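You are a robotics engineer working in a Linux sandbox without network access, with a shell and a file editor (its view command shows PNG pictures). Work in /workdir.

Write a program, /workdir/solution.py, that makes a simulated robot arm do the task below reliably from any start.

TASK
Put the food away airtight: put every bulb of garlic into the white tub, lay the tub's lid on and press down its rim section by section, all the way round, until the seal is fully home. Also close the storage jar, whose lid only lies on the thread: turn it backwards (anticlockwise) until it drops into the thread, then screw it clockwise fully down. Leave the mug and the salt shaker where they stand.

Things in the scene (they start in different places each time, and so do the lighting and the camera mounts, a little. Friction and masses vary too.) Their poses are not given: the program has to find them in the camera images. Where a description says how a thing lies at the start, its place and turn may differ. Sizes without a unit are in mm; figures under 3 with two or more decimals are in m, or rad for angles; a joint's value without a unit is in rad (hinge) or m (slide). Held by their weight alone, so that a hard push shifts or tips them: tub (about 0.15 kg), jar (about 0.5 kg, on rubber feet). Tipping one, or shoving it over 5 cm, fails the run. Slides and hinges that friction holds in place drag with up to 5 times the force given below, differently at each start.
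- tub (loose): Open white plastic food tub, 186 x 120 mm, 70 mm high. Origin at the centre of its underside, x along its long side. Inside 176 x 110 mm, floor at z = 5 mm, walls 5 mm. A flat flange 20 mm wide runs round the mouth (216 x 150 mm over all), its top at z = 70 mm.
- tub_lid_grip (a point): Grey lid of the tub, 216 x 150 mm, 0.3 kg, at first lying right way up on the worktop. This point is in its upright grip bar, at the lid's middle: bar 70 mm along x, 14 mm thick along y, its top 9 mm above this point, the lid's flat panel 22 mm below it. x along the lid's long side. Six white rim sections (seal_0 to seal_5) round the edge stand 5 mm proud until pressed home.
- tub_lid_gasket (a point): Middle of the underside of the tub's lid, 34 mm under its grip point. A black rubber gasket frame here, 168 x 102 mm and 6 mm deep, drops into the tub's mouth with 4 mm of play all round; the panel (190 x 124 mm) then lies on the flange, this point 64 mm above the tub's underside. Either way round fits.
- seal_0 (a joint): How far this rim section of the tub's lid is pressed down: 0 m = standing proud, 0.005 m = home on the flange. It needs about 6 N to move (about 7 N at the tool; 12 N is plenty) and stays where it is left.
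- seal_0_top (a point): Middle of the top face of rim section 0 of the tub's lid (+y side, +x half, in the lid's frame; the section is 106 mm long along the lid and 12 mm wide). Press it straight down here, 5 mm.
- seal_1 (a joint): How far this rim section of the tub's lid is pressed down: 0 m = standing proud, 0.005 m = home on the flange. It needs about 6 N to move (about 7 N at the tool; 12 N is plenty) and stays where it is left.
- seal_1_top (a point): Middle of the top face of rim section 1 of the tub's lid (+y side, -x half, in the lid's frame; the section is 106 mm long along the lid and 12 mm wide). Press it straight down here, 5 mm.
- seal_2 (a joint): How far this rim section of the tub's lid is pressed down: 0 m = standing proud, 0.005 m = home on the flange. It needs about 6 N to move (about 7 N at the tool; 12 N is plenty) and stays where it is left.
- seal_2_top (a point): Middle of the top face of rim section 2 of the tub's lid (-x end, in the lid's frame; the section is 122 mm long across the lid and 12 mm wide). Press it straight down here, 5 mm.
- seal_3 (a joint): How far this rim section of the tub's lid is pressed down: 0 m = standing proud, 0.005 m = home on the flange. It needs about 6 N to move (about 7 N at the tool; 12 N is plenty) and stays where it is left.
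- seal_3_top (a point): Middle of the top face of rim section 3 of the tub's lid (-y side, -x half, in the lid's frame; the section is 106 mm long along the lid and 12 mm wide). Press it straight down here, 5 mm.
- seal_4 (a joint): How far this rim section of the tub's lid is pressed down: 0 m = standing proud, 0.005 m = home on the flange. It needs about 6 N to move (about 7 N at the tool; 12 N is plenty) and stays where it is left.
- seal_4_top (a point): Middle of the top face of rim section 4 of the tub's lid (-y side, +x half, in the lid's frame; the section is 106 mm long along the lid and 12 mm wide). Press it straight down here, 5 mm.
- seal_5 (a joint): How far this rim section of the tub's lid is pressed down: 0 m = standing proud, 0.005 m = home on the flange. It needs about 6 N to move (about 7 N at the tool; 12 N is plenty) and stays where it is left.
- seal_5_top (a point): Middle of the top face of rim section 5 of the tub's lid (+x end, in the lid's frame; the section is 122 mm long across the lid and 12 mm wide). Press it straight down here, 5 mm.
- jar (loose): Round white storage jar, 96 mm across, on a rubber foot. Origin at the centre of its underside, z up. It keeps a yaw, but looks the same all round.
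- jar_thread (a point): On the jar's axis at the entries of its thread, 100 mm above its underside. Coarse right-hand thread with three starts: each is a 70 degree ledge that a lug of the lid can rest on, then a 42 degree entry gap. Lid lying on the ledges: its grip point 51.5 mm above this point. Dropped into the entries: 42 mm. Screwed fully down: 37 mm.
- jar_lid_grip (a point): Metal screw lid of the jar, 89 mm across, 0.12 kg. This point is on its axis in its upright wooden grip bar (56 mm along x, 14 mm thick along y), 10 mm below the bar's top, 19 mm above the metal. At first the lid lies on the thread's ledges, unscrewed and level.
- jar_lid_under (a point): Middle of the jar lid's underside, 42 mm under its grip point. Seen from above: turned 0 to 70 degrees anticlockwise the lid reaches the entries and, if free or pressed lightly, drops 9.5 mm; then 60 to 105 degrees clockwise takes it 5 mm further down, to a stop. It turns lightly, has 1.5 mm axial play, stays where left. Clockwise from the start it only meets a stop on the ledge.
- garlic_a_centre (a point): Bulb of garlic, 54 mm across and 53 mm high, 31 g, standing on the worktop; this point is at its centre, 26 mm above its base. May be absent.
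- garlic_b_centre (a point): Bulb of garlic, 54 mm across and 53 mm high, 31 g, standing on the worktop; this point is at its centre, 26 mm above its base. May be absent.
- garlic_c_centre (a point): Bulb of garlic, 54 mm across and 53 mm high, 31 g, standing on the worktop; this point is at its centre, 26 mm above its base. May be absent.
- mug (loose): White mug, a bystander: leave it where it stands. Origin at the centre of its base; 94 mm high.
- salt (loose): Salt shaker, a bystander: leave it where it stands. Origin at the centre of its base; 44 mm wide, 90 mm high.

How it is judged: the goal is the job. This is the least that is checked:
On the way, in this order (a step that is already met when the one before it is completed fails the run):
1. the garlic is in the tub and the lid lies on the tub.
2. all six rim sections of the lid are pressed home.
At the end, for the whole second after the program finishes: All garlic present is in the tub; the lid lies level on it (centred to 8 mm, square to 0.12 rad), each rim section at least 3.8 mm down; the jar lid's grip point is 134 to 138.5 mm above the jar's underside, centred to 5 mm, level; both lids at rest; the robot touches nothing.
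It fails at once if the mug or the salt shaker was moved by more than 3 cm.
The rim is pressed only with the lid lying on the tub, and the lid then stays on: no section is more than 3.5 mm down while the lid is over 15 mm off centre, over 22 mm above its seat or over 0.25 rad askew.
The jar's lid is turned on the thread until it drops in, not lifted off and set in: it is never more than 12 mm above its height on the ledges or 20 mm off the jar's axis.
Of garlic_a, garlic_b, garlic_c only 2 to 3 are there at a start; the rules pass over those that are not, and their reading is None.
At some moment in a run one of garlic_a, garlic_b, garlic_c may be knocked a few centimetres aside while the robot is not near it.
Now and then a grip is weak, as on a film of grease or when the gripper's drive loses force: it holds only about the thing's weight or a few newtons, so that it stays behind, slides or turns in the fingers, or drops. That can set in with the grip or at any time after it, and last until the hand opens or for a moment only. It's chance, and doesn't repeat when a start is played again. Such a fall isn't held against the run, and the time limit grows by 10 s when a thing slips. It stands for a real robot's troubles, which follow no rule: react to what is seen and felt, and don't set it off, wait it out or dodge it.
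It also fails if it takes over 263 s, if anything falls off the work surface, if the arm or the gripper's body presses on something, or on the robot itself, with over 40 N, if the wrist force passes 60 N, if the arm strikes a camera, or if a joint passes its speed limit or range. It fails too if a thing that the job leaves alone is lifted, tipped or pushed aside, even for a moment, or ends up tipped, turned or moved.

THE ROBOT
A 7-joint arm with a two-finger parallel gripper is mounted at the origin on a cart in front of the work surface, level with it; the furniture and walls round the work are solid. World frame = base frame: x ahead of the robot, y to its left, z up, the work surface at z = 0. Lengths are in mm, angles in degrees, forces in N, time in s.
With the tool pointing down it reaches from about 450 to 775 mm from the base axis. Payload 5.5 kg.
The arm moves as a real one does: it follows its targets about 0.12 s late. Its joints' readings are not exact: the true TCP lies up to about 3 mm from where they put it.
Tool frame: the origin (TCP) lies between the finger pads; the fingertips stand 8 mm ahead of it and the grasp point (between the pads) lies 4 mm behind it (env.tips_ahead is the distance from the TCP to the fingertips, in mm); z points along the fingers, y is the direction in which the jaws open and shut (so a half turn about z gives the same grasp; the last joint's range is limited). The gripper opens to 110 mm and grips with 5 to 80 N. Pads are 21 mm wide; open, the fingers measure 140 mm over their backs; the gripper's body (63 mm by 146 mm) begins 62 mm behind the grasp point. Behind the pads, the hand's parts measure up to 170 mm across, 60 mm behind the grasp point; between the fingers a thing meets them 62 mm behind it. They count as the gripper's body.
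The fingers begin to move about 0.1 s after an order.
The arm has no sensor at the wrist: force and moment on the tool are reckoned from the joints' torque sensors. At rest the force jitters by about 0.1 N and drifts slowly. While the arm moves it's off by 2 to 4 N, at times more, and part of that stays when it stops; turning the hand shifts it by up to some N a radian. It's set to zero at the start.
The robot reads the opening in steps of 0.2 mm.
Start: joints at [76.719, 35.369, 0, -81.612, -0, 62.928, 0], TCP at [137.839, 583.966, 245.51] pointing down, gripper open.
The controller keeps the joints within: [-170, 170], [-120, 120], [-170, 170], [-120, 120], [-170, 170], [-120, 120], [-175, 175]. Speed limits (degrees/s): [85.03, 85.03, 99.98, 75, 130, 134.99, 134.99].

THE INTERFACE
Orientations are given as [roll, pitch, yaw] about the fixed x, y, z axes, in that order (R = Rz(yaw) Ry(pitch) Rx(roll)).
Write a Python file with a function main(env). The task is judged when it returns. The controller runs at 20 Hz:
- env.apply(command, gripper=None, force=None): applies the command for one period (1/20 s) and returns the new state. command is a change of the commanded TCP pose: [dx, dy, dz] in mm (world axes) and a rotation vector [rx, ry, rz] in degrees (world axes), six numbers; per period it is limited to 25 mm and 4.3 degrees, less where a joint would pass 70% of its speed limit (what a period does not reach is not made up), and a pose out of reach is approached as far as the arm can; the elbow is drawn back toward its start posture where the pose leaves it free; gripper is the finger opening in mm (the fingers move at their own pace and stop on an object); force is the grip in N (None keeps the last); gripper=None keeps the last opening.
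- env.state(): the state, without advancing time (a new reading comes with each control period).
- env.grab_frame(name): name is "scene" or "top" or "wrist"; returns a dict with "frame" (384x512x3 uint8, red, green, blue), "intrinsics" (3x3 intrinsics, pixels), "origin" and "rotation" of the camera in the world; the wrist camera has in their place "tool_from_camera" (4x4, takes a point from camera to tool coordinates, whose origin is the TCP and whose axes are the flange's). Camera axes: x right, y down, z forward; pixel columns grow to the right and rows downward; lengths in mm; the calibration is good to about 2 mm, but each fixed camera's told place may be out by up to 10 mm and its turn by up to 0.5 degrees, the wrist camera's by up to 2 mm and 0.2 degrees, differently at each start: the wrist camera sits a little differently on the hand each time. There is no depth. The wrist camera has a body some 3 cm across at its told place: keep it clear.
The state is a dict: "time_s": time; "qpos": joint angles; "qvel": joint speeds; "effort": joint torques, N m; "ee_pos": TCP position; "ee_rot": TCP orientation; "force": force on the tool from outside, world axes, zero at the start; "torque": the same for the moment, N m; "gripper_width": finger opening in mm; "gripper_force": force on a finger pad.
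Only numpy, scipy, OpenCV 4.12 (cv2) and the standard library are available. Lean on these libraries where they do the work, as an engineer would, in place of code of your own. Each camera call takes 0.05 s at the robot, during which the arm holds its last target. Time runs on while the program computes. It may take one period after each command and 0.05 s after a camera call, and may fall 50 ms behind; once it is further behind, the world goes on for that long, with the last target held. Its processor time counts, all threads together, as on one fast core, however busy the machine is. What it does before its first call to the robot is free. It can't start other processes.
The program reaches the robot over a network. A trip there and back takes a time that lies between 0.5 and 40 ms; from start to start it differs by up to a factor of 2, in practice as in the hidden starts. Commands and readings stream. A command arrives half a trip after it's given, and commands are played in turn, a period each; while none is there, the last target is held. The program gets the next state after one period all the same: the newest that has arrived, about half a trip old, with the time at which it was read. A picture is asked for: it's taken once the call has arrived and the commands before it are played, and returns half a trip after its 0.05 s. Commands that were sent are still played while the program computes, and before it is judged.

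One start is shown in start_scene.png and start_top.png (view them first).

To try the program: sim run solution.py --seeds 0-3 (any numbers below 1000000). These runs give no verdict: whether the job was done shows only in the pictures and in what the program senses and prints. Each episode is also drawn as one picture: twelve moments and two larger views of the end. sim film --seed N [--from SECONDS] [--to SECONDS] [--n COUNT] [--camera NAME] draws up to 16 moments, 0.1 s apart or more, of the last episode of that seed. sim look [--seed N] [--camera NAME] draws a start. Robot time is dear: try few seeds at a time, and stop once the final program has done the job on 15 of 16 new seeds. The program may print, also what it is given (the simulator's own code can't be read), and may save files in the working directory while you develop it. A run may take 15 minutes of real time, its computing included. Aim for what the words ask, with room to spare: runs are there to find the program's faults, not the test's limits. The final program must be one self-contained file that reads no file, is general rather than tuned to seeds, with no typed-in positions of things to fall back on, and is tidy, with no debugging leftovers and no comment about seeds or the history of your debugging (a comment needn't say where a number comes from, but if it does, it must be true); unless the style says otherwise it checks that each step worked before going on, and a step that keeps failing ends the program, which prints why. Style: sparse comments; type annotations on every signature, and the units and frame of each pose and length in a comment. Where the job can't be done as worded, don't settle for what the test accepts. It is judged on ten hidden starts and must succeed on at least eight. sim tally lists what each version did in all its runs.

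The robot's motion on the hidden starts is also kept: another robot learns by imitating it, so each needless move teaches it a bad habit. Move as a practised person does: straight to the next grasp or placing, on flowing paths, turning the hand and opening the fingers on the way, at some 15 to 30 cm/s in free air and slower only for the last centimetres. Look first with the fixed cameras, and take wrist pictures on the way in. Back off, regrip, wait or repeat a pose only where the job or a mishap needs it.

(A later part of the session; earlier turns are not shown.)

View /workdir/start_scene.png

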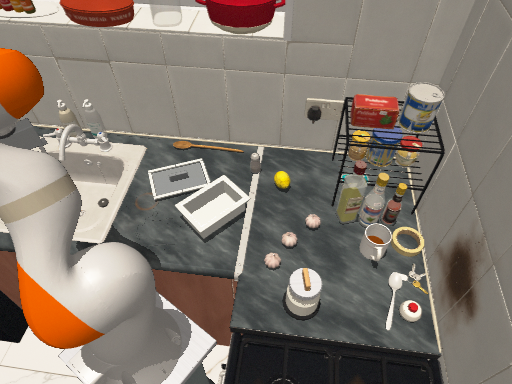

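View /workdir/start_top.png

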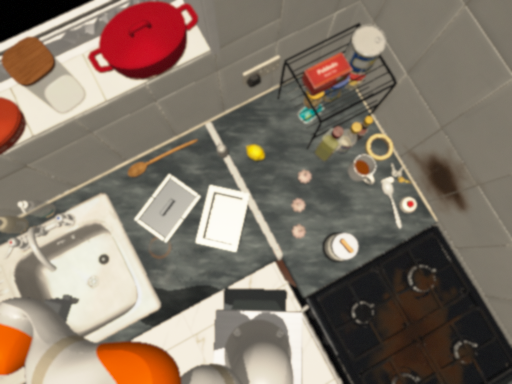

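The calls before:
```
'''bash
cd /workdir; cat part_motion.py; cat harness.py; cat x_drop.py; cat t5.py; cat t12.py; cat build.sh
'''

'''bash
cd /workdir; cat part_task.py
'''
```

```text


# ---------------------------------------------------------------- motion

PERIOD = 0.05  # s
FREE_SPEED = 260.0  # mm/s
STRETCH_SPEED = 165.0  # mm/s between shoulder and wrist; the elbow is the slow joint
TURN_SPEED = 65.0  # degrees/s
TILT_SPEED = 35.0  # degrees/s
ACCELERATION = 700.0  # mm/s^2
DOWN = Rotation.from_euler("y", 180, degrees=True)  # the tool's orientation at heading 0
SHOULDER = np.array([0.0, 0.0, 360.0])  # mm, world
MIN_STRETCH = 422.0  # mm from shoulder to wrist; any nearer and the elbow is close to its limit

# Hand, mm in the tool frame.
WRIST_POS = (0.0, 0.0, -275.0)
TIPS_AHEAD = 8.0
FINGER_WIDTH = 21.0
FINGER_THICKNESS = 15.0
BODY_HALF = (31.5, 73.0)
BODY_BEHIND = 64.0
CAMERA_POS = (-78.0, 12.0, -130.0)
CAMERA_RADIUS = 22.0
BODY_ROW = 308  # the hand's body fills the wrist picture below this pixel row


def hand_pose(xy: Sequence[float], z: float, heading: float) -> Pose:
    """World pose of the TCP with the tool pointing down."""
    return Pose.level(xy, z, heading) @ Pose(np.zeros(3), DOWN)


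def at_height(pose: Pose, z: float) -> Pose:
    return pose.shifted((z - pose.pos[2]) * UP)


def stretch(hand: Pose) -> float:
    return float(np.linalg.norm(hand.apply(WRIST_POS) - SHOULDER))


def leaned(hand: Pose, pivot: Sequence[float] = (0, 0, 0)) -> Pose:
    """A world TCP pose, tipped about a tool-frame point (mm) just enough to be reached near the base."""
    outward = hand.rot.inv().apply(hand.pos * [1, 1, 0])
    axis = np.cross(outward * (np.abs(outward) == np.abs(outward).max()), UP)
    for angle in range(35):
        turn = Rotation.from_rotvec(angle * axis / np.linalg.norm(axis), degrees=True)
        tipped = hand @ Pose(pivot - turn.apply(pivot), turn)
        if stretch(tipped) >= MIN_STRETCH:
            return tipped
    raise Failure("a place is too near the robot's base")


def rounded(knots: Array, bend: float) -> Array:
    """Dense points on a polyline whose corners are cut, from at most bend mm either side."""
    lengths = np.linalg.norm(np.diff(knots[:, :3], axis=0), axis=1) + 1e-6
    shares = np.minimum(bend / lengths, 0.5)
    shares[[0, -1]] = np.minimum(bend / lengths[[0, -1]], 1.0)
    u = np.linspace(0, 1, 40, endpoint=False)[:, None]
    pieces, start = [], knots[0]
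    for i in range(1, len(knots) - 1):
        entry = knots[i] + shares[i - 1] * (knots[i - 1] - knots[i])
        leave = knots[i] + shares[i] * (knots[i + 1] - knots[i])
        pieces += [np.linspace(start, entry, 100), (1 - u) ** 2 * entry + 2 * u * (1 - u) * knots[i] + u ** 2 * leave]
        start = leave
    points = np.vstack(pieces + [np.linspace(start, knots[-1], 100)])
    return points[np.append(True, np.linalg.norm(np.diff(points, axis=0), axis=1) > 1e-5)]


class Arm:
    """Streams smooth tool motions and keeps the commanded TCP pose and the newest state."""

    def __init__(self, env: Any) -> None:
        self.env = env
        self.state = env.state()
        self.target = self.pose
        self.speed = 0.0  # mm/s along the path last followed
        self.opening = self.width
        self.grip_force = 20.0

    @property
    def pose(self) -> Pose:
        return Pose(np.array(self.state["ee_pos"]), Rotation.from_euler("xyz", self.state["ee_rot"], degrees=True))

    @property
    def heading(self) -> float:
        return azimuth(-self.target.rot.as_matrix()[:, 0])

    @property
    def tip_height(self) -> float:
        """World height (mm) of the fingertips' lower edge."""
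        return float(self.pose.apply(rectangle((FINGER_WIDTH / 2, 0), TIPS_AHEAD))[:, 2].min())

    @property
    def width(self) -> float:
        return float(self.state["gripper_width"])

    @property
    def lift(self) -> float:
        """Upward force on the tool."""
        return float(self.state["force"][2])

    @property
    def wrist_angle(self) -> float:
        """The last joint; it grows as the hand turns clockwise."""
        return float(self.state["qpos"][6])

    @property
    def pad_force(self) -> float:
        """Mean contact force on a finger; unlike the tool's force it does not drift."""
        return float(self.state["gripper_force"])

    def step(self, target: Pose) -> None:
        turn = (target.rot * self.target.rot.inv()).as_rotvec(degrees=True)
        command = np.concatenate([target.pos - self.target.pos, turn])
        self.state = self.env.apply(command, gripper=self.opening, force=self.grip_force)
        self.target = target

    def nudge(self, rise: float, turn: float = 0.0) -> None:
        """One period's move along (mm) and about (degrees) the vertical."""
        self.step(Pose(self.target.pos + rise * UP, Rotation.from_euler("z", turn, degrees=True) * self.target.rot))
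        self.speed = 0.0

    def hold(self, seconds: float) -> None:
        self.speed = 0.0
        for _ in range(round(seconds / PERIOD)):
            self.step(self.target)

    def glide(self, path: Sequence[Pose], speed: float = FREE_SPEED, bend: float = 60.0,
              creep: tuple[float, float] = (0.0, 60.0), until: Callable[[], bool] | None = None) -> bool:
        """Follow TCP poses with rounded corners; True if until() cut the move short.

        creep is the length (mm) and speed (mm/s) of a slow last stretch.
        """
        # Turns are measured from the radial heading, so no move passes through the wrist's limit.
        radial = hand_pose((0, 0), 0, azimuth(self.target.pos)).rot
        knots = np.array([[*p.pos, *(p.rot * radial.inv()).as_rotvec(degrees=True)] for p in (self.target, *path)])
        points = rounded(knots, bend)
        if len(points) < 3:
            return False
        # Bow the path outward where it would pass too near the base.
        wrists = points[:, :3] + (Rotation.from_rotvec(points[:, 3:], degrees=True) * radial).apply(WRIST_POS)
        stretches = np.linalg.norm(wrists - SHOULDER, axis=1)
        shortfall = np.maximum(MIN_STRETCH - 4 - stretches, 0)
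        points[1:, :2] *= (1 + shortfall / np.linalg.norm(points[:, :2], axis=1))[1:, None]

        # Each step costs the length (mm) that takes as long at full speed as its slowest part.
        moves = np.diff(points, axis=0)
        costs = FREE_SPEED * np.max([np.linalg.norm(moves[:, :3], axis=1) / FREE_SPEED,
                                     np.abs(np.diff(stretches)) / STRETCH_SPEED,
                                     np.linalg.norm(moves[:, 3:] / [TILT_SPEED, TILT_SPEED, TURN_SPEED], axis=1)], 0)
        s = np.append(0, np.cumsum(costs))
        curvature = np.linalg.norm(np.diff(moves[:, :3] / costs[:, None], axis=0), axis=1) / costs[1:]
        squared = np.concatenate([[self.speed ** 2], 1.5 * ACCELERATION / (curvature + 1e-9), [0]])
        squared = np.minimum(squared, np.where(s[-1] - s < creep[0], creep[1], speed) ** 2)
        gain = 2 * ACCELERATION * s
        squared = np.minimum.accumulate(squared - gain) + gain
        squared = np.minimum.accumulate((squared + gain)[::-1])[::-1] - gain
        speeds = np.sqrt(np.maximum(squared, 0))
        times = np.append(0, np.cumsum(2 * costs / (speeds[1:] + speeds[:-1] + 1e-9)))
        for t in np.arange(PERIOD, times[-1] + PERIOD, PERIOD):
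            point = np.array([np.interp(t, times, column) for column in points.T])
            self.step(Pose(point[:3], Rotation.from_rotvec(point[3:], degrees=True) * radial))
            self.speed = float(np.interp(t, times, speeds))
            if until is not None and until():
                return True
        return False

    def near(self, pose: Pose, distance: float) -> Callable[[], bool]:
        return lambda: bool(np.linalg.norm(self.target.pos - pose.pos) < distance)

    def pushed(self, force: float) -> Callable[[], bool]:
        """A test for an upward push that much over the present reading."""
        base = self.lift
        return lambda: self.lift - base > force

    def halt(self) -> None:
        """Stop where the arm is, ahead of the targets it has yet to reach."""
        self.step(Pose(self.pose.pos, self.target.rot))
        self.speed = 0.0

    def grip(self, force: float) -> float:
        """Close the fingers and return their opening (mm) once they have stopped."""
        self.opening, self.grip_force = 0.0, force
        self.hold(0.2)
        for _ in range(20):
            before = self.width
            self.hold(PERIOD)
            if abs(self.width - before) < 0.3:
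                break
        if np.linalg.norm(self.pose.pos - self.target.pos) > 2:
            self.target = self.pose  # the controller dropped part of a move
        return self.width

    def release(self, opening: float) -> None:
        self.opening = opening
        self.hold(0.25)

    def fixed_view(self, name: str) -> View:
        shot = self.env.grab_frame(name)
        camera = Pose(np.array(shot["origin"]), Rotation.from_euler("xyz", shot["rotation"], degrees=True))
        return View(shot["frame"], np.array(shot["intrinsics"]), camera, np.ones(shot["frame"].shape[:2], np.float32))

    def wrist_view(self) -> tuple[View, Pose]:
        """A wrist picture, with the hand masked out, and the TCP pose at which it was taken."""
        before, asked = self.pose, self.state["time_s"]
        shot = self.env.grab_frame("wrist")
        self.state = self.env.state()
        share = max(0.0, 0.5 - 0.5 * PERIOD / max(self.state["time_s"] - asked, PERIOD))
        turn = (self.pose.rot * before.rot.inv()).as_rotvec()
        tool = Pose(before.pos + share * (self.pose.pos - before.pos), Rotation.from_rotvec(share * turn) * before.rot)
        mount = np.array(shot["tool_from_camera"])
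        clear = np.ones(shot["frame"].shape[:2], np.float32)
        clear[BODY_ROW:] = 0
        view = View(shot["frame"], np.array(shot["intrinsics"]), tool @ Pose(mount[:3, 3], Rotation.from_matrix(mount[:3, :3])), clear)
        half = (FINGER_WIDTH / 2 + 2.5, FINGER_THICKNESS / 2 + 2.5)
        finger = np.vstack([rectangle(half, z) for z in (TIPS_AHEAD, -BODY_BEHIND)])
        for side in (-1, 1):
            view = view.without(tool.apply(finger + [0, side * (self.width + FINGER_THICKNESS) / 2, 0]))
        return view, tool

# ---- dev harness
import pickle as _pk, time as _tm, traceback as _tb
np.set_printoptions(suppress=True,linewidth=200,precision=2)
_main=main
_E=None
def DBG(*a):
    print('%.2f'%_E.s['time_s'],*[round(x,2) if isinstance(x,float) else x for x in a]); _E.marks.append((len(_E.log),a[0]))
class _Env:
    def __init__(s,e): s.e=e;s.log=[];s.pics=[];s.marks=[];s.tips_ahead=8.;s.s=e.state();s.cmd=np.array(s.s['ee_pos'],float);s.hook=None
    def state(s): return s.e.state()
    def apply(s,c,gripper=None,force=None):
        if s.hook: c,gripper,force=s.hook(s,c,gripper,force)
        s.s=s.e.apply(c,gripper=gripper,force=force); s.cmd=s.cmd+c[:3]; s.log.append((s.cmd,np.array(c),gripper,s.s)); return s.s
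    def grab_frame(s,n):
        a=s.e.state();f=s.e.grab_frame(n);s.pics.append((n,f,a,s.e.state(),len(s.log)));return f
HOOK=None
def main(env):
    global _E
    _E=_Env(env); _E.hook=HOOK
    try: _main(_E)
    except Exception: print(_tb.format_exc()[-1500:])
    finally:
        for n in ('wrist','scene','top'): _E.grab_frame(n)
        k='%d_%d'%tuple(abs(_E.pics[0][1]['origin'][:2]*10)); print('log',k)
        _pk.dump((_E.log,_E.pics,_E.marks),open('/workdir/d/r%s.pkl'%k,'wb'))

_FR={3572:0.45,3329:0.62,3389:0.8,3330:0.93,3458:0.25,3317:0.55,3588:0.72,3545:0.35}
def _main(env):
    cv2.setNumThreads(1)
    job=Job(env); job.fly_over_tub()
    fr=_FR[int(env.pics[0][1]['origin'][0]*10)]; a=job.lid.pos[:2].copy(); b=job.tub.pos[:2].copy(); st={'n':0}
    def hook(s,c,g,f):
        u=(s.s['ee_pos'][:2]-a)@(b-a)/((b-a)@(b-a))
        if g==0 and 12<s.s['gripper_width']<16 and u>fr and st['n']==0: st['n']=1; DBG('DROP',fr)
        if 0<st['n']<5: st['n']+=1; g=22
        return c,g,f
    env.hook=hook
    job.arm.glide([hand_pose(job.tub.pos,160,job.tub_heading())]);job.arm.hold(.1);job.refit_tub(job.arm.wrist_view()[0])
    job.cover_tub(); print('OK')
import pickle,sys
from full import *
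np.set_printoptions(suppress=True,linewidth=200,precision=2)
class FE:
    def __init__(s,p): s.p=p;s.k=0
    def state(s): return s.p[2] if s.k==0 else s.p[3]
    def grab_frame(s,n): s.k=1;return s.p[1]
def load(k): return pickle.load(open(f'd/r{k}.pkl','rb'))
def view(p):
    a=Arm(FE(p)); return a.wrist_view()[0] if p[0]=='wrist' else a.fixed_view(p[0])
def at(pics,t,n='wrist'): return view(min([p for p in pics if p[0]==n],key=lambda p:abs(p[3]['time_s']-t)))
def draw(v,pts,c=(0,0,255),im=None,k=3):
    if im is None: im=cv2.resize(v.image[...,::-1],None,fx=k,fy=k,interpolation=cv2.INTER_CUBIC)
    for p in v.project(pts): cv2.circle(im,tuple((p*k+k/2-.5).round().astype(int)),1,c,-1)
    return im
exec(open('t5.py').read())
import time
cv2.setNumThreads(1)
rng=np.random.default_rng(0)
cases=[('A',8.3,(507,200,140,17),(505,82,-10),(3,0)),('A',10.4,(507,200,140,17),(505,82,-10),(3,0)),('B',9.1,(555,170,140,-22),(599,116,-5.4),(0,0)),('C',8.8,(478,200,100,-3),(480,196,-3),(0,0)),('D',25.8,(445,79,100,-6.7),(456,79,-6.6),(0,0)),('D',36.1,(439,78,101,-6),(456,79,-6.6),(0,0)),('D',17.7,(523,299,60,-42),(456,79,-6.6),(0,0))]
for k,t,g,tb,_ in cases:
    pics=load(k)[1];v=at(pics,t);sc=at(pics,t,'scene');P=Pose.level(g,g[2],g[3]);T=Pose.level(tb,70,tb[2])
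    s0=at(pics,0,'scene');f=fit_edges(s0,s0.grey,TUB_MODEL,T,8,(35,14,6),(30,30,.1,*LEVEL,5));sc=replace(sc,camera=sc.camera.shifted(T.pos-f.pose.pos))
    for i in range(4):
        t0=time.process_time();f=find_fallen_lid([v,sc],P.shifted(rng.uniform(-30,30,3)),T);t0=time.process_time()-t0
        print(k,t,f.pose.pos,f.pose.rot.as_euler('xyz',degrees=True),round(f.support,2),round(t0,2))
cd /workdir; cat part_vision.py part_motion.py part_task.py > full.py; cat full.py harness.py $1 > dev.py; grep -v '^ *DBG(' full.py > solution.py
```

```text


# ---------------------------------------------------------------- the job

ATTEMPTS = 4
TRAVEL_HEIGHT = 140.0  # mm, TCP over the worktop
BULB_OPENING = 76.0  # mm
BAR_OPENING = 40.0  # mm
CAGE_OPENING = 17.0  # mm; 3 more than the jar's bar
WRIST_LIMIT = 163.0  # degrees
MAX_REACH = 785.0  # mm from the base axis
LEVEL = (0.05, 0.05)  # degrees of slack about x and y for a thing that stands level


def ring(centre: Array, radius: float, height: float) -> Array:
    """Points (mm, world) round the top of an upright cylinder."""
    angles = np.linspace(0, 2 * np.pi, 32, endpoint=False)
    return np.column_stack([centre[0] + radius * np.cos(angles), centre[1] + radius * np.sin(angles), np.full(32, height)])


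def hand_room(hand: Pose, opening: float, obstacles: Array) -> float:
    """Clearance of a hand lowered to a world pose from obstacle tops (mm, world); 1 is ample."""
    local = hand.inv().apply(obstacles)
    beside = np.abs(local[:, :2]) - [0, (opening + FINGER_THICKNESS) / 2]
    fingers = np.maximum(box_distance(beside, (FINGER_WIDTH / 2, FINGER_THICKNESS / 2)), local[:, 2] - TIPS_AHEAD)
    body = np.maximum(box_distance(local, BODY_HALF), local[:, 2] + BODY_BEHIND)
    camera = np.maximum(np.linalg.norm(local[:, :2] - CAMERA_POS[:2], axis=1), local[:, 2] - CAMERA_POS[2])
    return float(min(fingers.min() / 16, body.min() / 20, (camera.min() - CAMERA_RADIUS) / 35, 1.0))


def apart(point: Array, others: Sequence[Array]) -> bool:
    """Whether a bulb's centre (mm, world) is none of the others."""
    return all(np.linalg.norm(point[:2] - other[:2]) > 32 for other in others)


class Job:
    """What is known of the scene (world poses, mm) and the steps of the task."""

    def __init__(self, env: Any) -> None:
        self.arm = Arm(env)
        top, scene = self.arm.fixed_view("top"), self.arm.fixed_view("scene")
        tub, self.lid = find_tub_and_lid(top)
        self.tub, from_aside = (fit_edges(view, view.grey, TUB_MODEL, tub, 8, (35, 14, 6), (30, 30, 0.1, *LEVEL, 5)).pose
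                                for view in (top, scene))
        self.camera_shift = {"top": np.zeros(3), "scene": self.tub.pos - from_aside.pos}
        self.height_error = 0.0  # mm to add to heights seen by the wrist camera
        self.jar = find_jar(top)
        self.loose = find_bulbs(top)[:3]
        self.packed: list[Array] = []
        self.bulb_count = len(self.loose)
        if self.bulb_count < 2:
            raise Failure(f"expected 2 or 3 bulbs of garlic but saw {self.bulb_count}")

        heights = height_map(top, replace(scene, camera=scene.camera.shifted(self.camera_shift["scene"])))
        points = np.column_stack([GRID[heights > 0], heights[heights > 0]])
        unknown = cdist(points[:, :2], np.array(self.loose)[:, :2]).min(1) > BULB_RADIUS + 18
        for frame in (self.tub, self.lid):
            unknown &= box_distance(frame.inv().apply(points), FLANGE_HALF) > 20
        self.clutter = points[unknown]

    def fixed_view(self, name: str) -> View:
        view = self.arm.fixed_view(name)
        return replace(view, camera=view.camera.shifted(self.camera_shift[name]))

    # ---- tub

    def tub_heading(self) -> float:
        radial = azimuth(self.tub.pos)
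        return radial + wrap(self.tub.yaw - radial, 180)

    def in_tub(self, point: Array) -> bool:
        return bool(box_distance(self.tub.inv().apply(point), MOUTH_HALF) < 0)

    def clear_of_flange(self, points: Array, gap: float) -> Array:
        """Level shift (mm, world) that leaves points beside the tub gap mm outside its flange."""
        local = self.tub.inv().apply(points)
        distances = box_distance(local, FLANGE_HALF)
        nearest = local[distances.argmin(), :2]
        outward = np.sign(nearest) * np.maximum(np.abs(nearest) - FLANGE_HALF + 20, 0)
        return self.tub.rot.apply([*outward, 0]) * max(gap - distances.min(), 0) / max(np.linalg.norm(outward), 1)

    def refit_tub(self, view: View, search: Sequence[float] = (12, 5, 2)) -> bool:
        fit = fit_edges(view, view.grey, TUB_MODEL, self.tub, 4, search, (20, 20, 1, *LEVEL, 5))
        DBG('tub', fit.pose.pos, fit.pose.yaw, fit.support)
        if fit.good:
            self.tub = fit.pose
        return fit.good

    def fly_over_tub(self) -> None:
        """On the way to the garlic, measure the tub and correct the fixed cameras by it."""
        arm, coarse = self.arm, self.tub
        over = hand_pose(self.tub.pos, 200, self.tub_heading())
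        onward = hand_pose(np.mean(self.loose, 0), TRAVEL_HEIGHT, self.tub_heading())
        arm.opening = BULB_OPENING
        arm.glide([over, onward], until=arm.near(over, 60))
        if not self.refit_tub(arm.wrist_view()[0], (30, 12, 4, 2)):
            arm.glide([over])
            if not self.refit_tub(arm.wrist_view()[0], (40, 20, 8, 3)):
                raise Failure("the wrist camera did not find the tub")
        shift = (self.tub.pos - coarse.pos) * [1, 1, 0]
        self.camera_shift = {name: old + shift for name, old in self.camera_shift.items()}
        self.lid, self.jar = self.lid.shifted(shift), self.jar.shifted(shift)
        self.loose = [bulb + shift for bulb in self.loose]
        self.clutter = self.clutter + shift

    # ---- garlic

    def bulbs_seen(self, view: View) -> list[Array]:
        """World centres (mm) of the bulbs in a wrist picture."""
        bulbs: list[Array] = []
        for rough in find_bulbs(view, 0.35):
            guess = Pose.level(rough, BULB_HEIGHT + TUB_FLOOR * self.in_tub(rough), 0)
            fit = fit_edges(view, view.red, BULB_MODEL, guess, 0.008, (10, 4), (10, 10, 0.1, *LEVEL, 0.05))
            DBG('  bulb', rough, fit.pose.pos, fit.support)
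            if fit.support > 0.35 and apart(fit.pose.pos, bulbs):
                bulbs.append(fit.pose.pos)
        return bulbs

    def travel_height(self, start: Array, end: Array) -> float:
        """TCP height (mm) for a level move between two world points."""
        past_jar = cdist(np.linspace(start[:2], end[:2], 30), [self.jar.pos[:2]]).min() < JAR_RADIUS + 35
        return TRAVEL_HEIGHT + 70 * past_jar

    def plan_grasp(self, bulb: Array, opening: float) -> tuple[Pose, float]:
        """The world TCP pose for a bulb that keeps the hand clear with least turning, and its merit."""
        others = [other for other in self.loose + self.packed if apart(other, [bulb])]
        obstacles = np.vstack([self.clutter[np.linalg.norm(self.clutter[:, :2] - bulb[:2], axis=1) < 150],
                               ring(self.jar.pos, JAR_RADIUS, JAR_OPEN_HEIGHT + JAR_METAL_TOP),
                               ring(self.jar.pos, JAR_BAR_HALF[0], JAR_OPEN_HEIGHT + JAR_BAR_TOP),
                               *(self.tub.apply(along(rectangle(FLANGE_HALF, 0, inset), 30)) for inset in (0, 10, 20)),
                               *(ring(other, BULB_RADIUS, 2 * BULB_HEIGHT) for other in others)])
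        centre = bulb if self.in_tub(bulb) else bulb + self.clear_of_flange(bulb[None], 17)
        turns = np.arange(-110, 111, 10)
        grasps = [hand_pose(centre, bulb[2] - 2, self.tub_heading() + turn) for turn in turns]
        merits = np.array([hand_room(grasp, opening, obstacles) for grasp in grasps]) - np.abs(turns) / 300
        return leaned(grasps[merits.argmax()]), float(merits.max())

    def free_spot(self) -> tuple[Pose, float]:
        """World TCP pose for the next bulb, toward an end of the tub if it fits, and the gap (mm) it leaves."""
        reach = 57 if self.bulb_count > 2 else 42
        offsets = np.arange(reach, -reach - 1, -1)
        spots = Pose.level(self.tub.pos, 0, self.tub_heading()).apply(offsets[:, None] * [1, 0, 0])
        gaps = np.full(len(spots), 20.0)
        for bulb in self.packed:
            gaps = np.minimum(gaps, np.linalg.norm(spots[:, :2] - bulb[:2], axis=1) - 2 * BULB_RADIUS)
        best = np.argmax(gaps + 0.01 * np.abs(offsets))
        return leaned(hand_pose(spots[best], TUB_FLOOR + BULB_HEIGHT - 0.5, self.tub_heading())), float(gaps[best])

    def next_bulb(self) -> tuple[Array, float]:
        """The bulb to pick (mm, world) and the opening for it: a loose one, unless one in the tub is in the way."""
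        if self.free_spot()[1] < -9:
            stray = min(self.packed, key=lambda bulb: abs(self.tub.inv().apply(bulb)[0]))
            if self.plan_grasp(stray, 2 * BULB_RADIUS + 8)[1] > 0.05:
                return stray, 2 * BULB_RADIUS + 8
        return max(self.loose, key=lambda bulb: self.plan_grasp(bulb, BULB_OPENING)[1]), BULB_OPENING

    def pick_bulb(self, bulb: Array, opening: float) -> bool:
        arm = self.arm
        grasp = self.plan_grasp(bulb, opening)[0]
        height = self.travel_height(arm.target.pos, bulb)
        above = at_height(grasp, height)
        arm.opening = opening
        rise = [at_height(arm.target, height)] if arm.target.pos[2] < height - 30 else []
        arm.glide([*rise, above, grasp], until=arm.near(above, 55))
        seen = [other for other in self.bulbs_seen(arm.wrist_view()[0]) if self.in_tub(other) == self.in_tub(bulb)]
        self.loose = [other for other in self.loose if other is not bulb]
        self.packed = [other for other in self.packed if other is not bulb]
        if not seen or cdist([bulb], seen).min() > 75:
            return False
        DBG('off', cdist([bulb], seen).min())
        bulb = seen.pop(cdist([bulb], seen).argmin())
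        self.loose = [next((new for new in seen if np.linalg.norm(new - old) < 50), old) for old in self.loose]

        grasp, merit = self.plan_grasp(bulb, opening)
        DBG('grasp', grasp.pos, azimuth(-grasp.rot.as_matrix()[:,0]), merit)
        if np.linalg.norm(grasp.pos[:2]) > MAX_REACH:
            raise Failure("a bulb of garlic lies out of reach")
        if arm.glide([at_height(grasp, height), grasp], creep=(25, 90), until=arm.pushed(9)):
            arm.halt()
            return False
        return 40 < arm.grip(15) < 62

    def place_bulb(self) -> bool:
        arm = self.arm
        start, held, spot = arm.target, arm.width, self.free_spot()[0]
        path = []
        if not self.in_tub(start.pos):
            aside = self.clear_of_flange(start.pos[None], BULB_RADIUS + 6)
            path = [start.shifted(aside + 10 * UP)] if aside.any() else []
        height = self.travel_height(start.pos, spot.pos)
        path += [at_height(path[0] if path else start, height), at_height(spot, height), spot]
        pushed = arm.pushed(9)
        if arm.glide(path, creep=(25, 80), until=lambda: arm.width < 20 or pushed()):
            arm.halt()
        arm.hold(0.1)
        if arm.width < 20:
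            return False
        arm.release(held + 9)
        return True

    def check_packed(self) -> bool:
        """Leave the tub, curving toward the next pick, and count the bulbs in it on the way."""
        arm = self.arm
        up = at_height(arm.target, TRAVEL_HEIGHT + 15)
        toward = np.mean(self.loose, 0) if self.loose else self.lid.pos
        arm.glide([up, at_height(Pose(toward, up.rot), up.pos[2])], bend=45, until=lambda: arm.target.pos[2] > TRAVEL_HEIGHT)
        view = arm.wrist_view()[0]
        self.refit_tub(view)
        seen = [bulb for bulb in self.bulbs_seen(view) if self.in_tub(bulb)]
        hidden = [bulb for bulb in self.packed
                  if apart(bulb, seen) and not view.sees(view.project(ring(bulb, BULB_RADIUS, bulb[2]))[None]).all()]
        self.packed = seen + hidden
        DBG('packed', len(hidden), *[self.tub.inv().apply(b)[:2] for b in self.packed])
        return len(self.packed) + len(self.loose) == self.bulb_count

    def search_bulbs(self) -> None:
        """Find every bulb again after a mishap, from further off each time."""
        arm = self.arm
        arm.opening = 2 * BULB_RADIUS + 6
        vantages = [at_height(arm.target, 190)] + [hand_pose(p.pos, 230, self.tub_heading()) for p in (self.tub, self.lid)]
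        for number, vantage in enumerate(vantages):
            arm.glide([vantage])
            arm.opening = BULB_OPENING
            arm.hold(0.3)
            view = arm.wrist_view()[0]
            seen = self.bulbs_seen(view)
            if number < 2 and self.in_tub(vantage.pos):
                self.refit_tub(view)
                self.packed = [bulb for bulb in seen if self.in_tub(bulb)]
            self.loose = [bulb for bulb in seen if not self.in_tub(bulb)]
            for name in ("scene", "top"):
                if len(self.packed) + len(self.loose) < self.bulb_count:
                    self.loose += [bulb for bulb in find_bulbs(self.fixed_view(name))
                                   if box_distance(self.tub.inv().apply(bulb), FLANGE_HALF) > 0 and apart(bulb, self.loose)]
            DBG('search', number, self.packed, self.loose)
            if len(self.packed) + len(self.loose) == self.bulb_count:
                return
        raise Failure(f"found {len(self.packed) + len(self.loose)} of the {self.bulb_count} bulbs of garlic")

    def pack_garlic(self) -> None:
        for _ in range(self.bulb_count + 2 * ATTEMPTS):
            if not (self.pick_bulb(*self.next_bulb()) and self.place_bulb() and self.check_packed()):
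                print("A bulb is not where it should be; looking for it.")
                self.search_bulbs()
            if not self.loose:
                return
        raise Failure("the garlic could not be put into the tub")

    # ---- tub lid

    def refit_lid(self, view: View, search: Sequence[float], slack: Sequence[float]) -> bool:
        fit = fit_edges(view, view.grey, LID_MODEL, self.lid, 4, search, slack)
        DBG('lid', fit.pose.pos, fit.pose.yaw, fit.pose.tilt, fit.support)
        if fit.good:
            self.lid = fit.pose
        return fit.good

    def lid_grasp(self, back: float = 0.0) -> Pose:
        """World TCP pose on the lid's bar, or back mm short of it, turned the way nearer to the tub's heading."""
        flip = 180 * (abs(wrap(self.lid.yaw - self.tub_heading())) > 90)
        return leaned(self.lid @ hand_pose((0, 0), -6, flip)) @ Pose.level((0, 0), -back, 0)

    def lid_seat(self) -> Pose:
        """World pose of the lid lying on the tub."""
        return Pose.level(self.tub.pos, self.tub.pos[2] - TUB_HEIGHT + LID_SEATED_HEIGHT,
                          self.lid.yaw + wrap(self.tub.yaw - self.lid.yaw, 180))

    def lid_seated(self) -> bool:
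        """With its gasket on the flange the lid stands at least 3 mm high and 2 degrees aslant."""
        error = self.lid_seat().inv() @ self.lid
        DBG('seated', error.pos, error.tilt, error.yaw)
        return bool(np.abs(error.pos).max() < 6 and error.pos[2] < 1.6 and error.tilt < 1.1 and abs(error.yaw) < 5)

    def approach_lid(self, fallen: bool) -> bool:
        """Head for the lid's bar and measure the lid on the way in."""
        arm = self.arm
        arm.opening = BAR_OPENING
        above = self.lid_grasp(125)
        arm.glide([above, self.lid_grasp()], bend=30 if fallen else 60, until=arm.near(above, 20 if fallen else 40))
        view = arm.wrist_view()[0]
        if not fallen:
            return self.refit_lid(view, (20, 8, 3, 2), (20, 20, 2, *LEVEL, 8))
        fit = fit_fallen_lid([view], self.tub, [self.lid, Pose.level(self.lid.pos, LID_GRIP_HEIGHT, self.lid.yaw)])
        DBG('confirm', fit.pose.pos, fit.pose.yaw, fit.pose.tilt, fit.support)
        self.lid = fit.pose
        return fit.support > 0.7 and self.lid.apply(LID_MODEL)[:, 2].min() > 8

    def grasp_lid(self) -> bool:
        arm = self.arm
        back = np.clip(0.8 * (arm.target.pos[2] - self.lid.pos[2]), 40, 110)
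        if arm.glide([self.lid_grasp(back), self.lid_grasp()], creep=(30, 80), until=arm.pushed(9)):
            arm.halt()
            return False
        # A light grip lets the bar slide if the lid lands on the flange.
        return 11 < arm.grip(15) < 18

    def lay_lid(self, goal: Pose) -> bool:
        """Carry the lid to a world pose, see on the way down how it sits in the hand, and let go."""
        arm = self.arm
        in_hand = arm.target.inv() @ self.lid  # the lid's pose in the tool frame

        def lost() -> bool:
            if arm.pad_force > 1:
                self.lid = arm.pose @ in_hand
            return arm.width < 9

        aside = np.zeros(3)
        if self.lid.pos[2] < TUB_HEIGHT and self.lid.tilt < 10:
            aside = self.clear_of_flange(self.lid.apply(along(rectangle(FLANGE_HALF, 0), 30)), 3)
        height = LID_SEATED_HEIGHT + 55
        path = [self.lid.shifted(aside + 10 * UP)] if aside.any() else []
        path += [Pose.level(self.lid.pos + aside, height + self.lid.tilt, self.lid.yaw), at_height(goal, height), goal]
        near_goal = arm.near(goal @ in_hand.inv(), 32)
        arm.glide([pose @ in_hand.inv() for pose in path], speed=220, bend=35, creep=(35, 70),
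                  until=lambda: lost() or (near_goal() and arm.target.pos[2] < arm.pose.pos[2] - 2))
        if lost():
            return False
        view, tool = arm.wrist_view()
        self.lid = tool @ in_hand
        if not self.refit_lid(view, (10, 4, 2, 2), (5, 2, 8, 0.2, 5, 0.5)) or arm.pad_force < 1:
            return False
        in_hand = tool.inv() @ self.lid
        DBG('in hand', in_hand.pos)

        down = goal.shifted(2 * UP) @ in_hand.inv()
        pushed = arm.pushed(7)
        if arm.glide([down.shifted(12 * UP), down], speed=70, creep=(7, 18), until=lambda: lost() or pushed()):
            arm.halt()
        arm.hold(0.1)
        self.lid = goal
        arm.release(BAR_OPENING)
        arm.glide([arm.target.shifted(38 * UP)])
        return self.refit_lid(arm.wrist_view()[0], (4, 2, 2), (5, 5, 8, 5, 5, 3))

    def search_lid(self, last_rest: Pose) -> None:
        """Find the lid again after a mishap; it may have stayed where it last rested (world pose)."""
        arm = self.arm
        arm.opening = BAR_OPENING
        for height in (190, 270):
            arm.glide([arm.target @ Pose.level((0, 0), -35, 0), hand_pose(self.lid.pos, height, arm.heading)], bend=20)
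            arm.hold(0.15)
            view = arm.wrist_view()[0]
            fit = fit_edges(view, view.grey, LID_MODEL, last_rest, 4, (6, 3, 2), (5, 5, 1, *LEVEL, 3), LID_HOLE)
            if fit.support < 0.9 or last_rest.pos[2] > LID_GRIP_HEIGHT + 6:
                fit = find_fallen_lid([view, self.fixed_view("scene")], self.tub, self.lid)
            DBG('fallen', fit.pose.pos, fit.pose.yaw, fit.pose.tilt, fit.support)
            if fit.good:
                self.lid = fit.pose
                return
        raise Failure("the tub's lid could not be found again")

    def recheck_tub(self) -> bool:
        """Look whether the lid has pushed the tub; False if it hides too much of it."""
        arm = self.arm
        arm.glide([hand_pose(self.tub.pos, 210, self.tub_heading())])
        arm.hold(0.1)
        lid = np.vstack([rectangle(FLANGE_HALF, z, -4) for z in (RIM_TOP, -LID_GRIP_HEIGHT)])
        return self.refit_tub(arm.wrist_view()[0].without(self.lid.apply(lid)), (30, 12, 4, 2))

    def cover_tub(self) -> None:
        home, blind = None, 0
        for attempt in range(ATTEMPTS + 2):
            found = self.approach_lid(attempt > 0)
            start, home = self.lid, home or self.lid
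            # A lid that keeps missing the mouth and hides the tub is set aside for a clear look.
            set_aside = blind > 1
            laid = found and self.grasp_lid() and self.lay_lid(home if set_aside else self.lid_seat())
            if not (laid and (set_aside or self.lid_seated())):
                print("The tub's lid is not where it should be; looking for it.")
                self.search_lid(start)
            if self.lid_seated():
                return
            if set_aside or np.linalg.norm(self.lid.pos - home.pos) > 15:
                blind = 0 if self.recheck_tub() else blind + 1
        raise Failure("the lid could not be laid on the tub")

    def press_section(self, top: float, doubt: float) -> tuple[float, bool]:
        """Press straight down, ever more slowly, until the section meets its stop.

        top is the world height (mm) of the section's top, which may be doubt mm lower.
        Returns that height as felt and whether the section went home.
        """
        arm = self.arm
        touched, drag, left = False, 6.0, SEAL_TRAVEL
        while left > -2 - doubt and arm.pad_force < drag + 1.5:
            arm.nudge(-np.clip(0.16 * left, 0.07, 0.6))
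            if arm.pad_force > 1 and not touched:
                touched, top = True, max(arm.tip_height + 0.25, top - doubt)
            left = arm.tip_height - top + SEAL_TRAVEL
            if left > 2.5:
                drag = np.clip(arm.pad_force, drag, 18)
        DBG('press', top, arm.tip_height, SEAL_TRAVEL - left, drag, arm.pad_force, arm.pose.tilt)
        return top, touched and -1.5 < left < 0.8

    def press_rim(self) -> None:
        arm = self.arm
        arm.opening, arm.grip_force = 0.0, 20.0
        heading = self.tub_heading()
        lid = Pose.level(self.lid.pos, self.lid.pos[2], heading + wrap(self.lid.yaw - heading, 180))
        top, doubt = lid.pos[2] + RIM_TOP, 3.5
        for number, seal in enumerate(SEALS):
            for _ in range(2):
                start = hand_pose(lid.apply([*seal, 0]), top + doubt + 1.2 + TIPS_AHEAD, heading)
                if stretch(start) < MIN_STRETCH:
                    # A leaning hand presses with the far edge of its fingertips.
                    start = leaned(start.shifted(start.rot.apply([FINGER_WIDTH / 2, 0, 0])), (-FINGER_WIDTH / 2, 0, TIPS_AHEAD))
                clear = max(arm.target.pos[2], top + 25)
                if arm.glide([at_height(arm.target, clear), at_height(start, clear), start], bend=20, creep=(3, 30),
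                             until=lambda: arm.pad_force > 3 and arm.target.pos[2] < arm.pose.pos[2] - 1):
                    arm.halt()
                    raise Failure(f"section {number + 1} of the rim stands too high: the lid is not on its seat")
                (top, home), doubt = self.press_section(top, doubt), 1.0
                if home:
                    break
            else:
                raise Failure(f"section {number + 1} of the rim did not go home")
        self.height_error = top - lid.pos[2] - RIM_TOP

    # ---- jar

    def refit_jar(self, search: Sequence[float]) -> bool:
        view = self.arm.wrist_view()[0]
        lowered = self.jar.shifted(-self.height_error * UP)
        fit = fit_edges(view, np.minimum(view.yellow, 0.3), BAR_MODEL, lowered, 0.015, search, (20, 20, 8, *LEVEL, 15))
        DBG('jar', fit.pose.pos + self.height_error * UP, fit.pose.yaw, fit.support)
        if fit.good:
            self.jar = fit.pose.shifted(self.height_error * UP)
        return fit.good

    def straddle_bar(self) -> bool:
        """Bring the fingers down either side of the jar's bar, loosely, so that the lid can sink between them.

        Returns whether the fingertips met the lid up on the ledges; if not, it is already in the thread.
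        """
        arm = self.arm
        middle = azimuth(self.jar.pos) + 32  # leaves the wrist most room for the turns to come
        heading = middle + wrap(self.jar.yaw - middle, 180)

        def over(z: float) -> Pose:
            return hand_pose(self.jar.pos, z, heading + wrap(self.jar.yaw - heading, 180))

        arm.opening = BAR_OPENING
        rise = at_height(arm.target, max(TRAVEL_HEIGHT, arm.target.pos[2]))
        arm.glide([rise, over(245), over(180)], until=arm.near(over(245), 35))
        self.refit_jar((25, 10, 4, 2))
        arm.glide([over(225), over(150)], speed=150, bend=30, until=lambda: arm.target.pos[2] < 190)
        if not self.refit_jar((12, 4, 2)):
            raise Failure("the wrist camera did not find the jar's bar")
        arm.opening = 26.0
        floor = (JAR_OPEN_HEIGHT + JAR_ENTERED_HEIGHT) / 2 + JAR_METAL_TOP + 1  # between the metal's two heights
        tips = np.clip(self.jar.pos[2] + 6.5, JAR_ENTERED_HEIGHT + 6, JAR_OPEN_HEIGHT + 4.5) + JAR_METAL_TOP
        arm.glide([over(177), over(tips + TIPS_AHEAD)], speed=150, creep=(6, 40))
        while arm.pad_force < 0.3 and arm.target.pos[2] - TIPS_AHEAD > floor:
            arm.nudge(-0.25)
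        on_ledges = arm.pad_force >= 0.3
        if on_ledges:
            arm.halt()
        arm.opening = CAGE_OPENING
        DBG('straddle', on_ledges, arm.tip_height)
        return on_ledges

    def turn_back(self) -> bool:
        """Turn anticlockwise, fingertips resting on the lid; True once it has fallen away under them."""
        arm = self.arm
        ledge, turned, rate = arm.tip_height, 0.0, 0.0
        for _ in range(160):
            if arm.pad_force < 0.6:
                if arm.tip_height < ledge - 0.8:
                    DBG('back', turned)
                    return True
                rise, rate = -0.16, max(rate - 1, 0)
            else:
                rise, rate = np.clip(0.015 * (arm.pad_force - 2.5), -0.04, 0.1), min(rate + 0.5, 2.5)
            if turned > 120 or arm.wrist_angle < -WRIST_LIMIT:
                break
            arm.nudge(rise, rate)
            turned += rate
        return False

    def screw_down(self) -> bool:
        """Turn clockwise; True when the thread's stop is felt."""
        arm = self.arm
        turned, rate, stiff = 0.0, 0.0, 0
        while stiff < 3 and turned < 150 and arm.wrist_angle < WRIST_LIMIT:
            rate = min(rate + 0.5, 1.0 if stiff else 3.0 if turned < 65 else 2.0)
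            arm.nudge(0.0, -rate)
            turned += rate
            stiff = stiff + 1 if arm.pad_force > 1.6 and turned > 15 else 0
        DBG('screw', turned, stiff, arm.pad_force, arm.wrist_angle)
        return stiff == 3

    def close_jar(self) -> None:
        arm = self.arm
        shut = None  # world height (mm) at which the camera should see the lid once it is down
        for attempt in range(ATTEMPTS):
            on_ledges = self.straddle_bar()
            if shut is None:
                shut = self.jar.pos[2] - (JAR_OPEN_HEIGHT if on_ledges else JAR_ENTERED_HEIGHT) + JAR_SHUT_HEIGHT
            entered = not on_ledges or self.turn_back()
            tight = entered and self.screw_down()
            self.jar = Pose.level(self.jar.pos, shut if tight else self.jar.pos[2] - 5, arm.heading + (8 if entered else -8))
            arm.release(BAR_OPENING)
            arm.glide([at_height(arm.target, 195)])
            if self.refit_jar((12, 4, 2)) and tight and self.jar.pos[2] < shut + 2 + attempt:
                return
            print("The jar's lid is not down yet; taking it again.")
        raise Failure("the jar's lid could not be screwed down")


def main(env: Any) -> None:
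    cv2.setNumThreads(1)
    try:
        job = Job(env)
        job.fly_over_tub()
        job.pack_garlic()
        job.cover_tub()
        job.press_rim()
        job.close_jar()
    except Failure as failure:
        print(f"Stopped: {failure}.")
    else:
        print("Done: the garlic is sealed in the tub and the jar is shut.")
```

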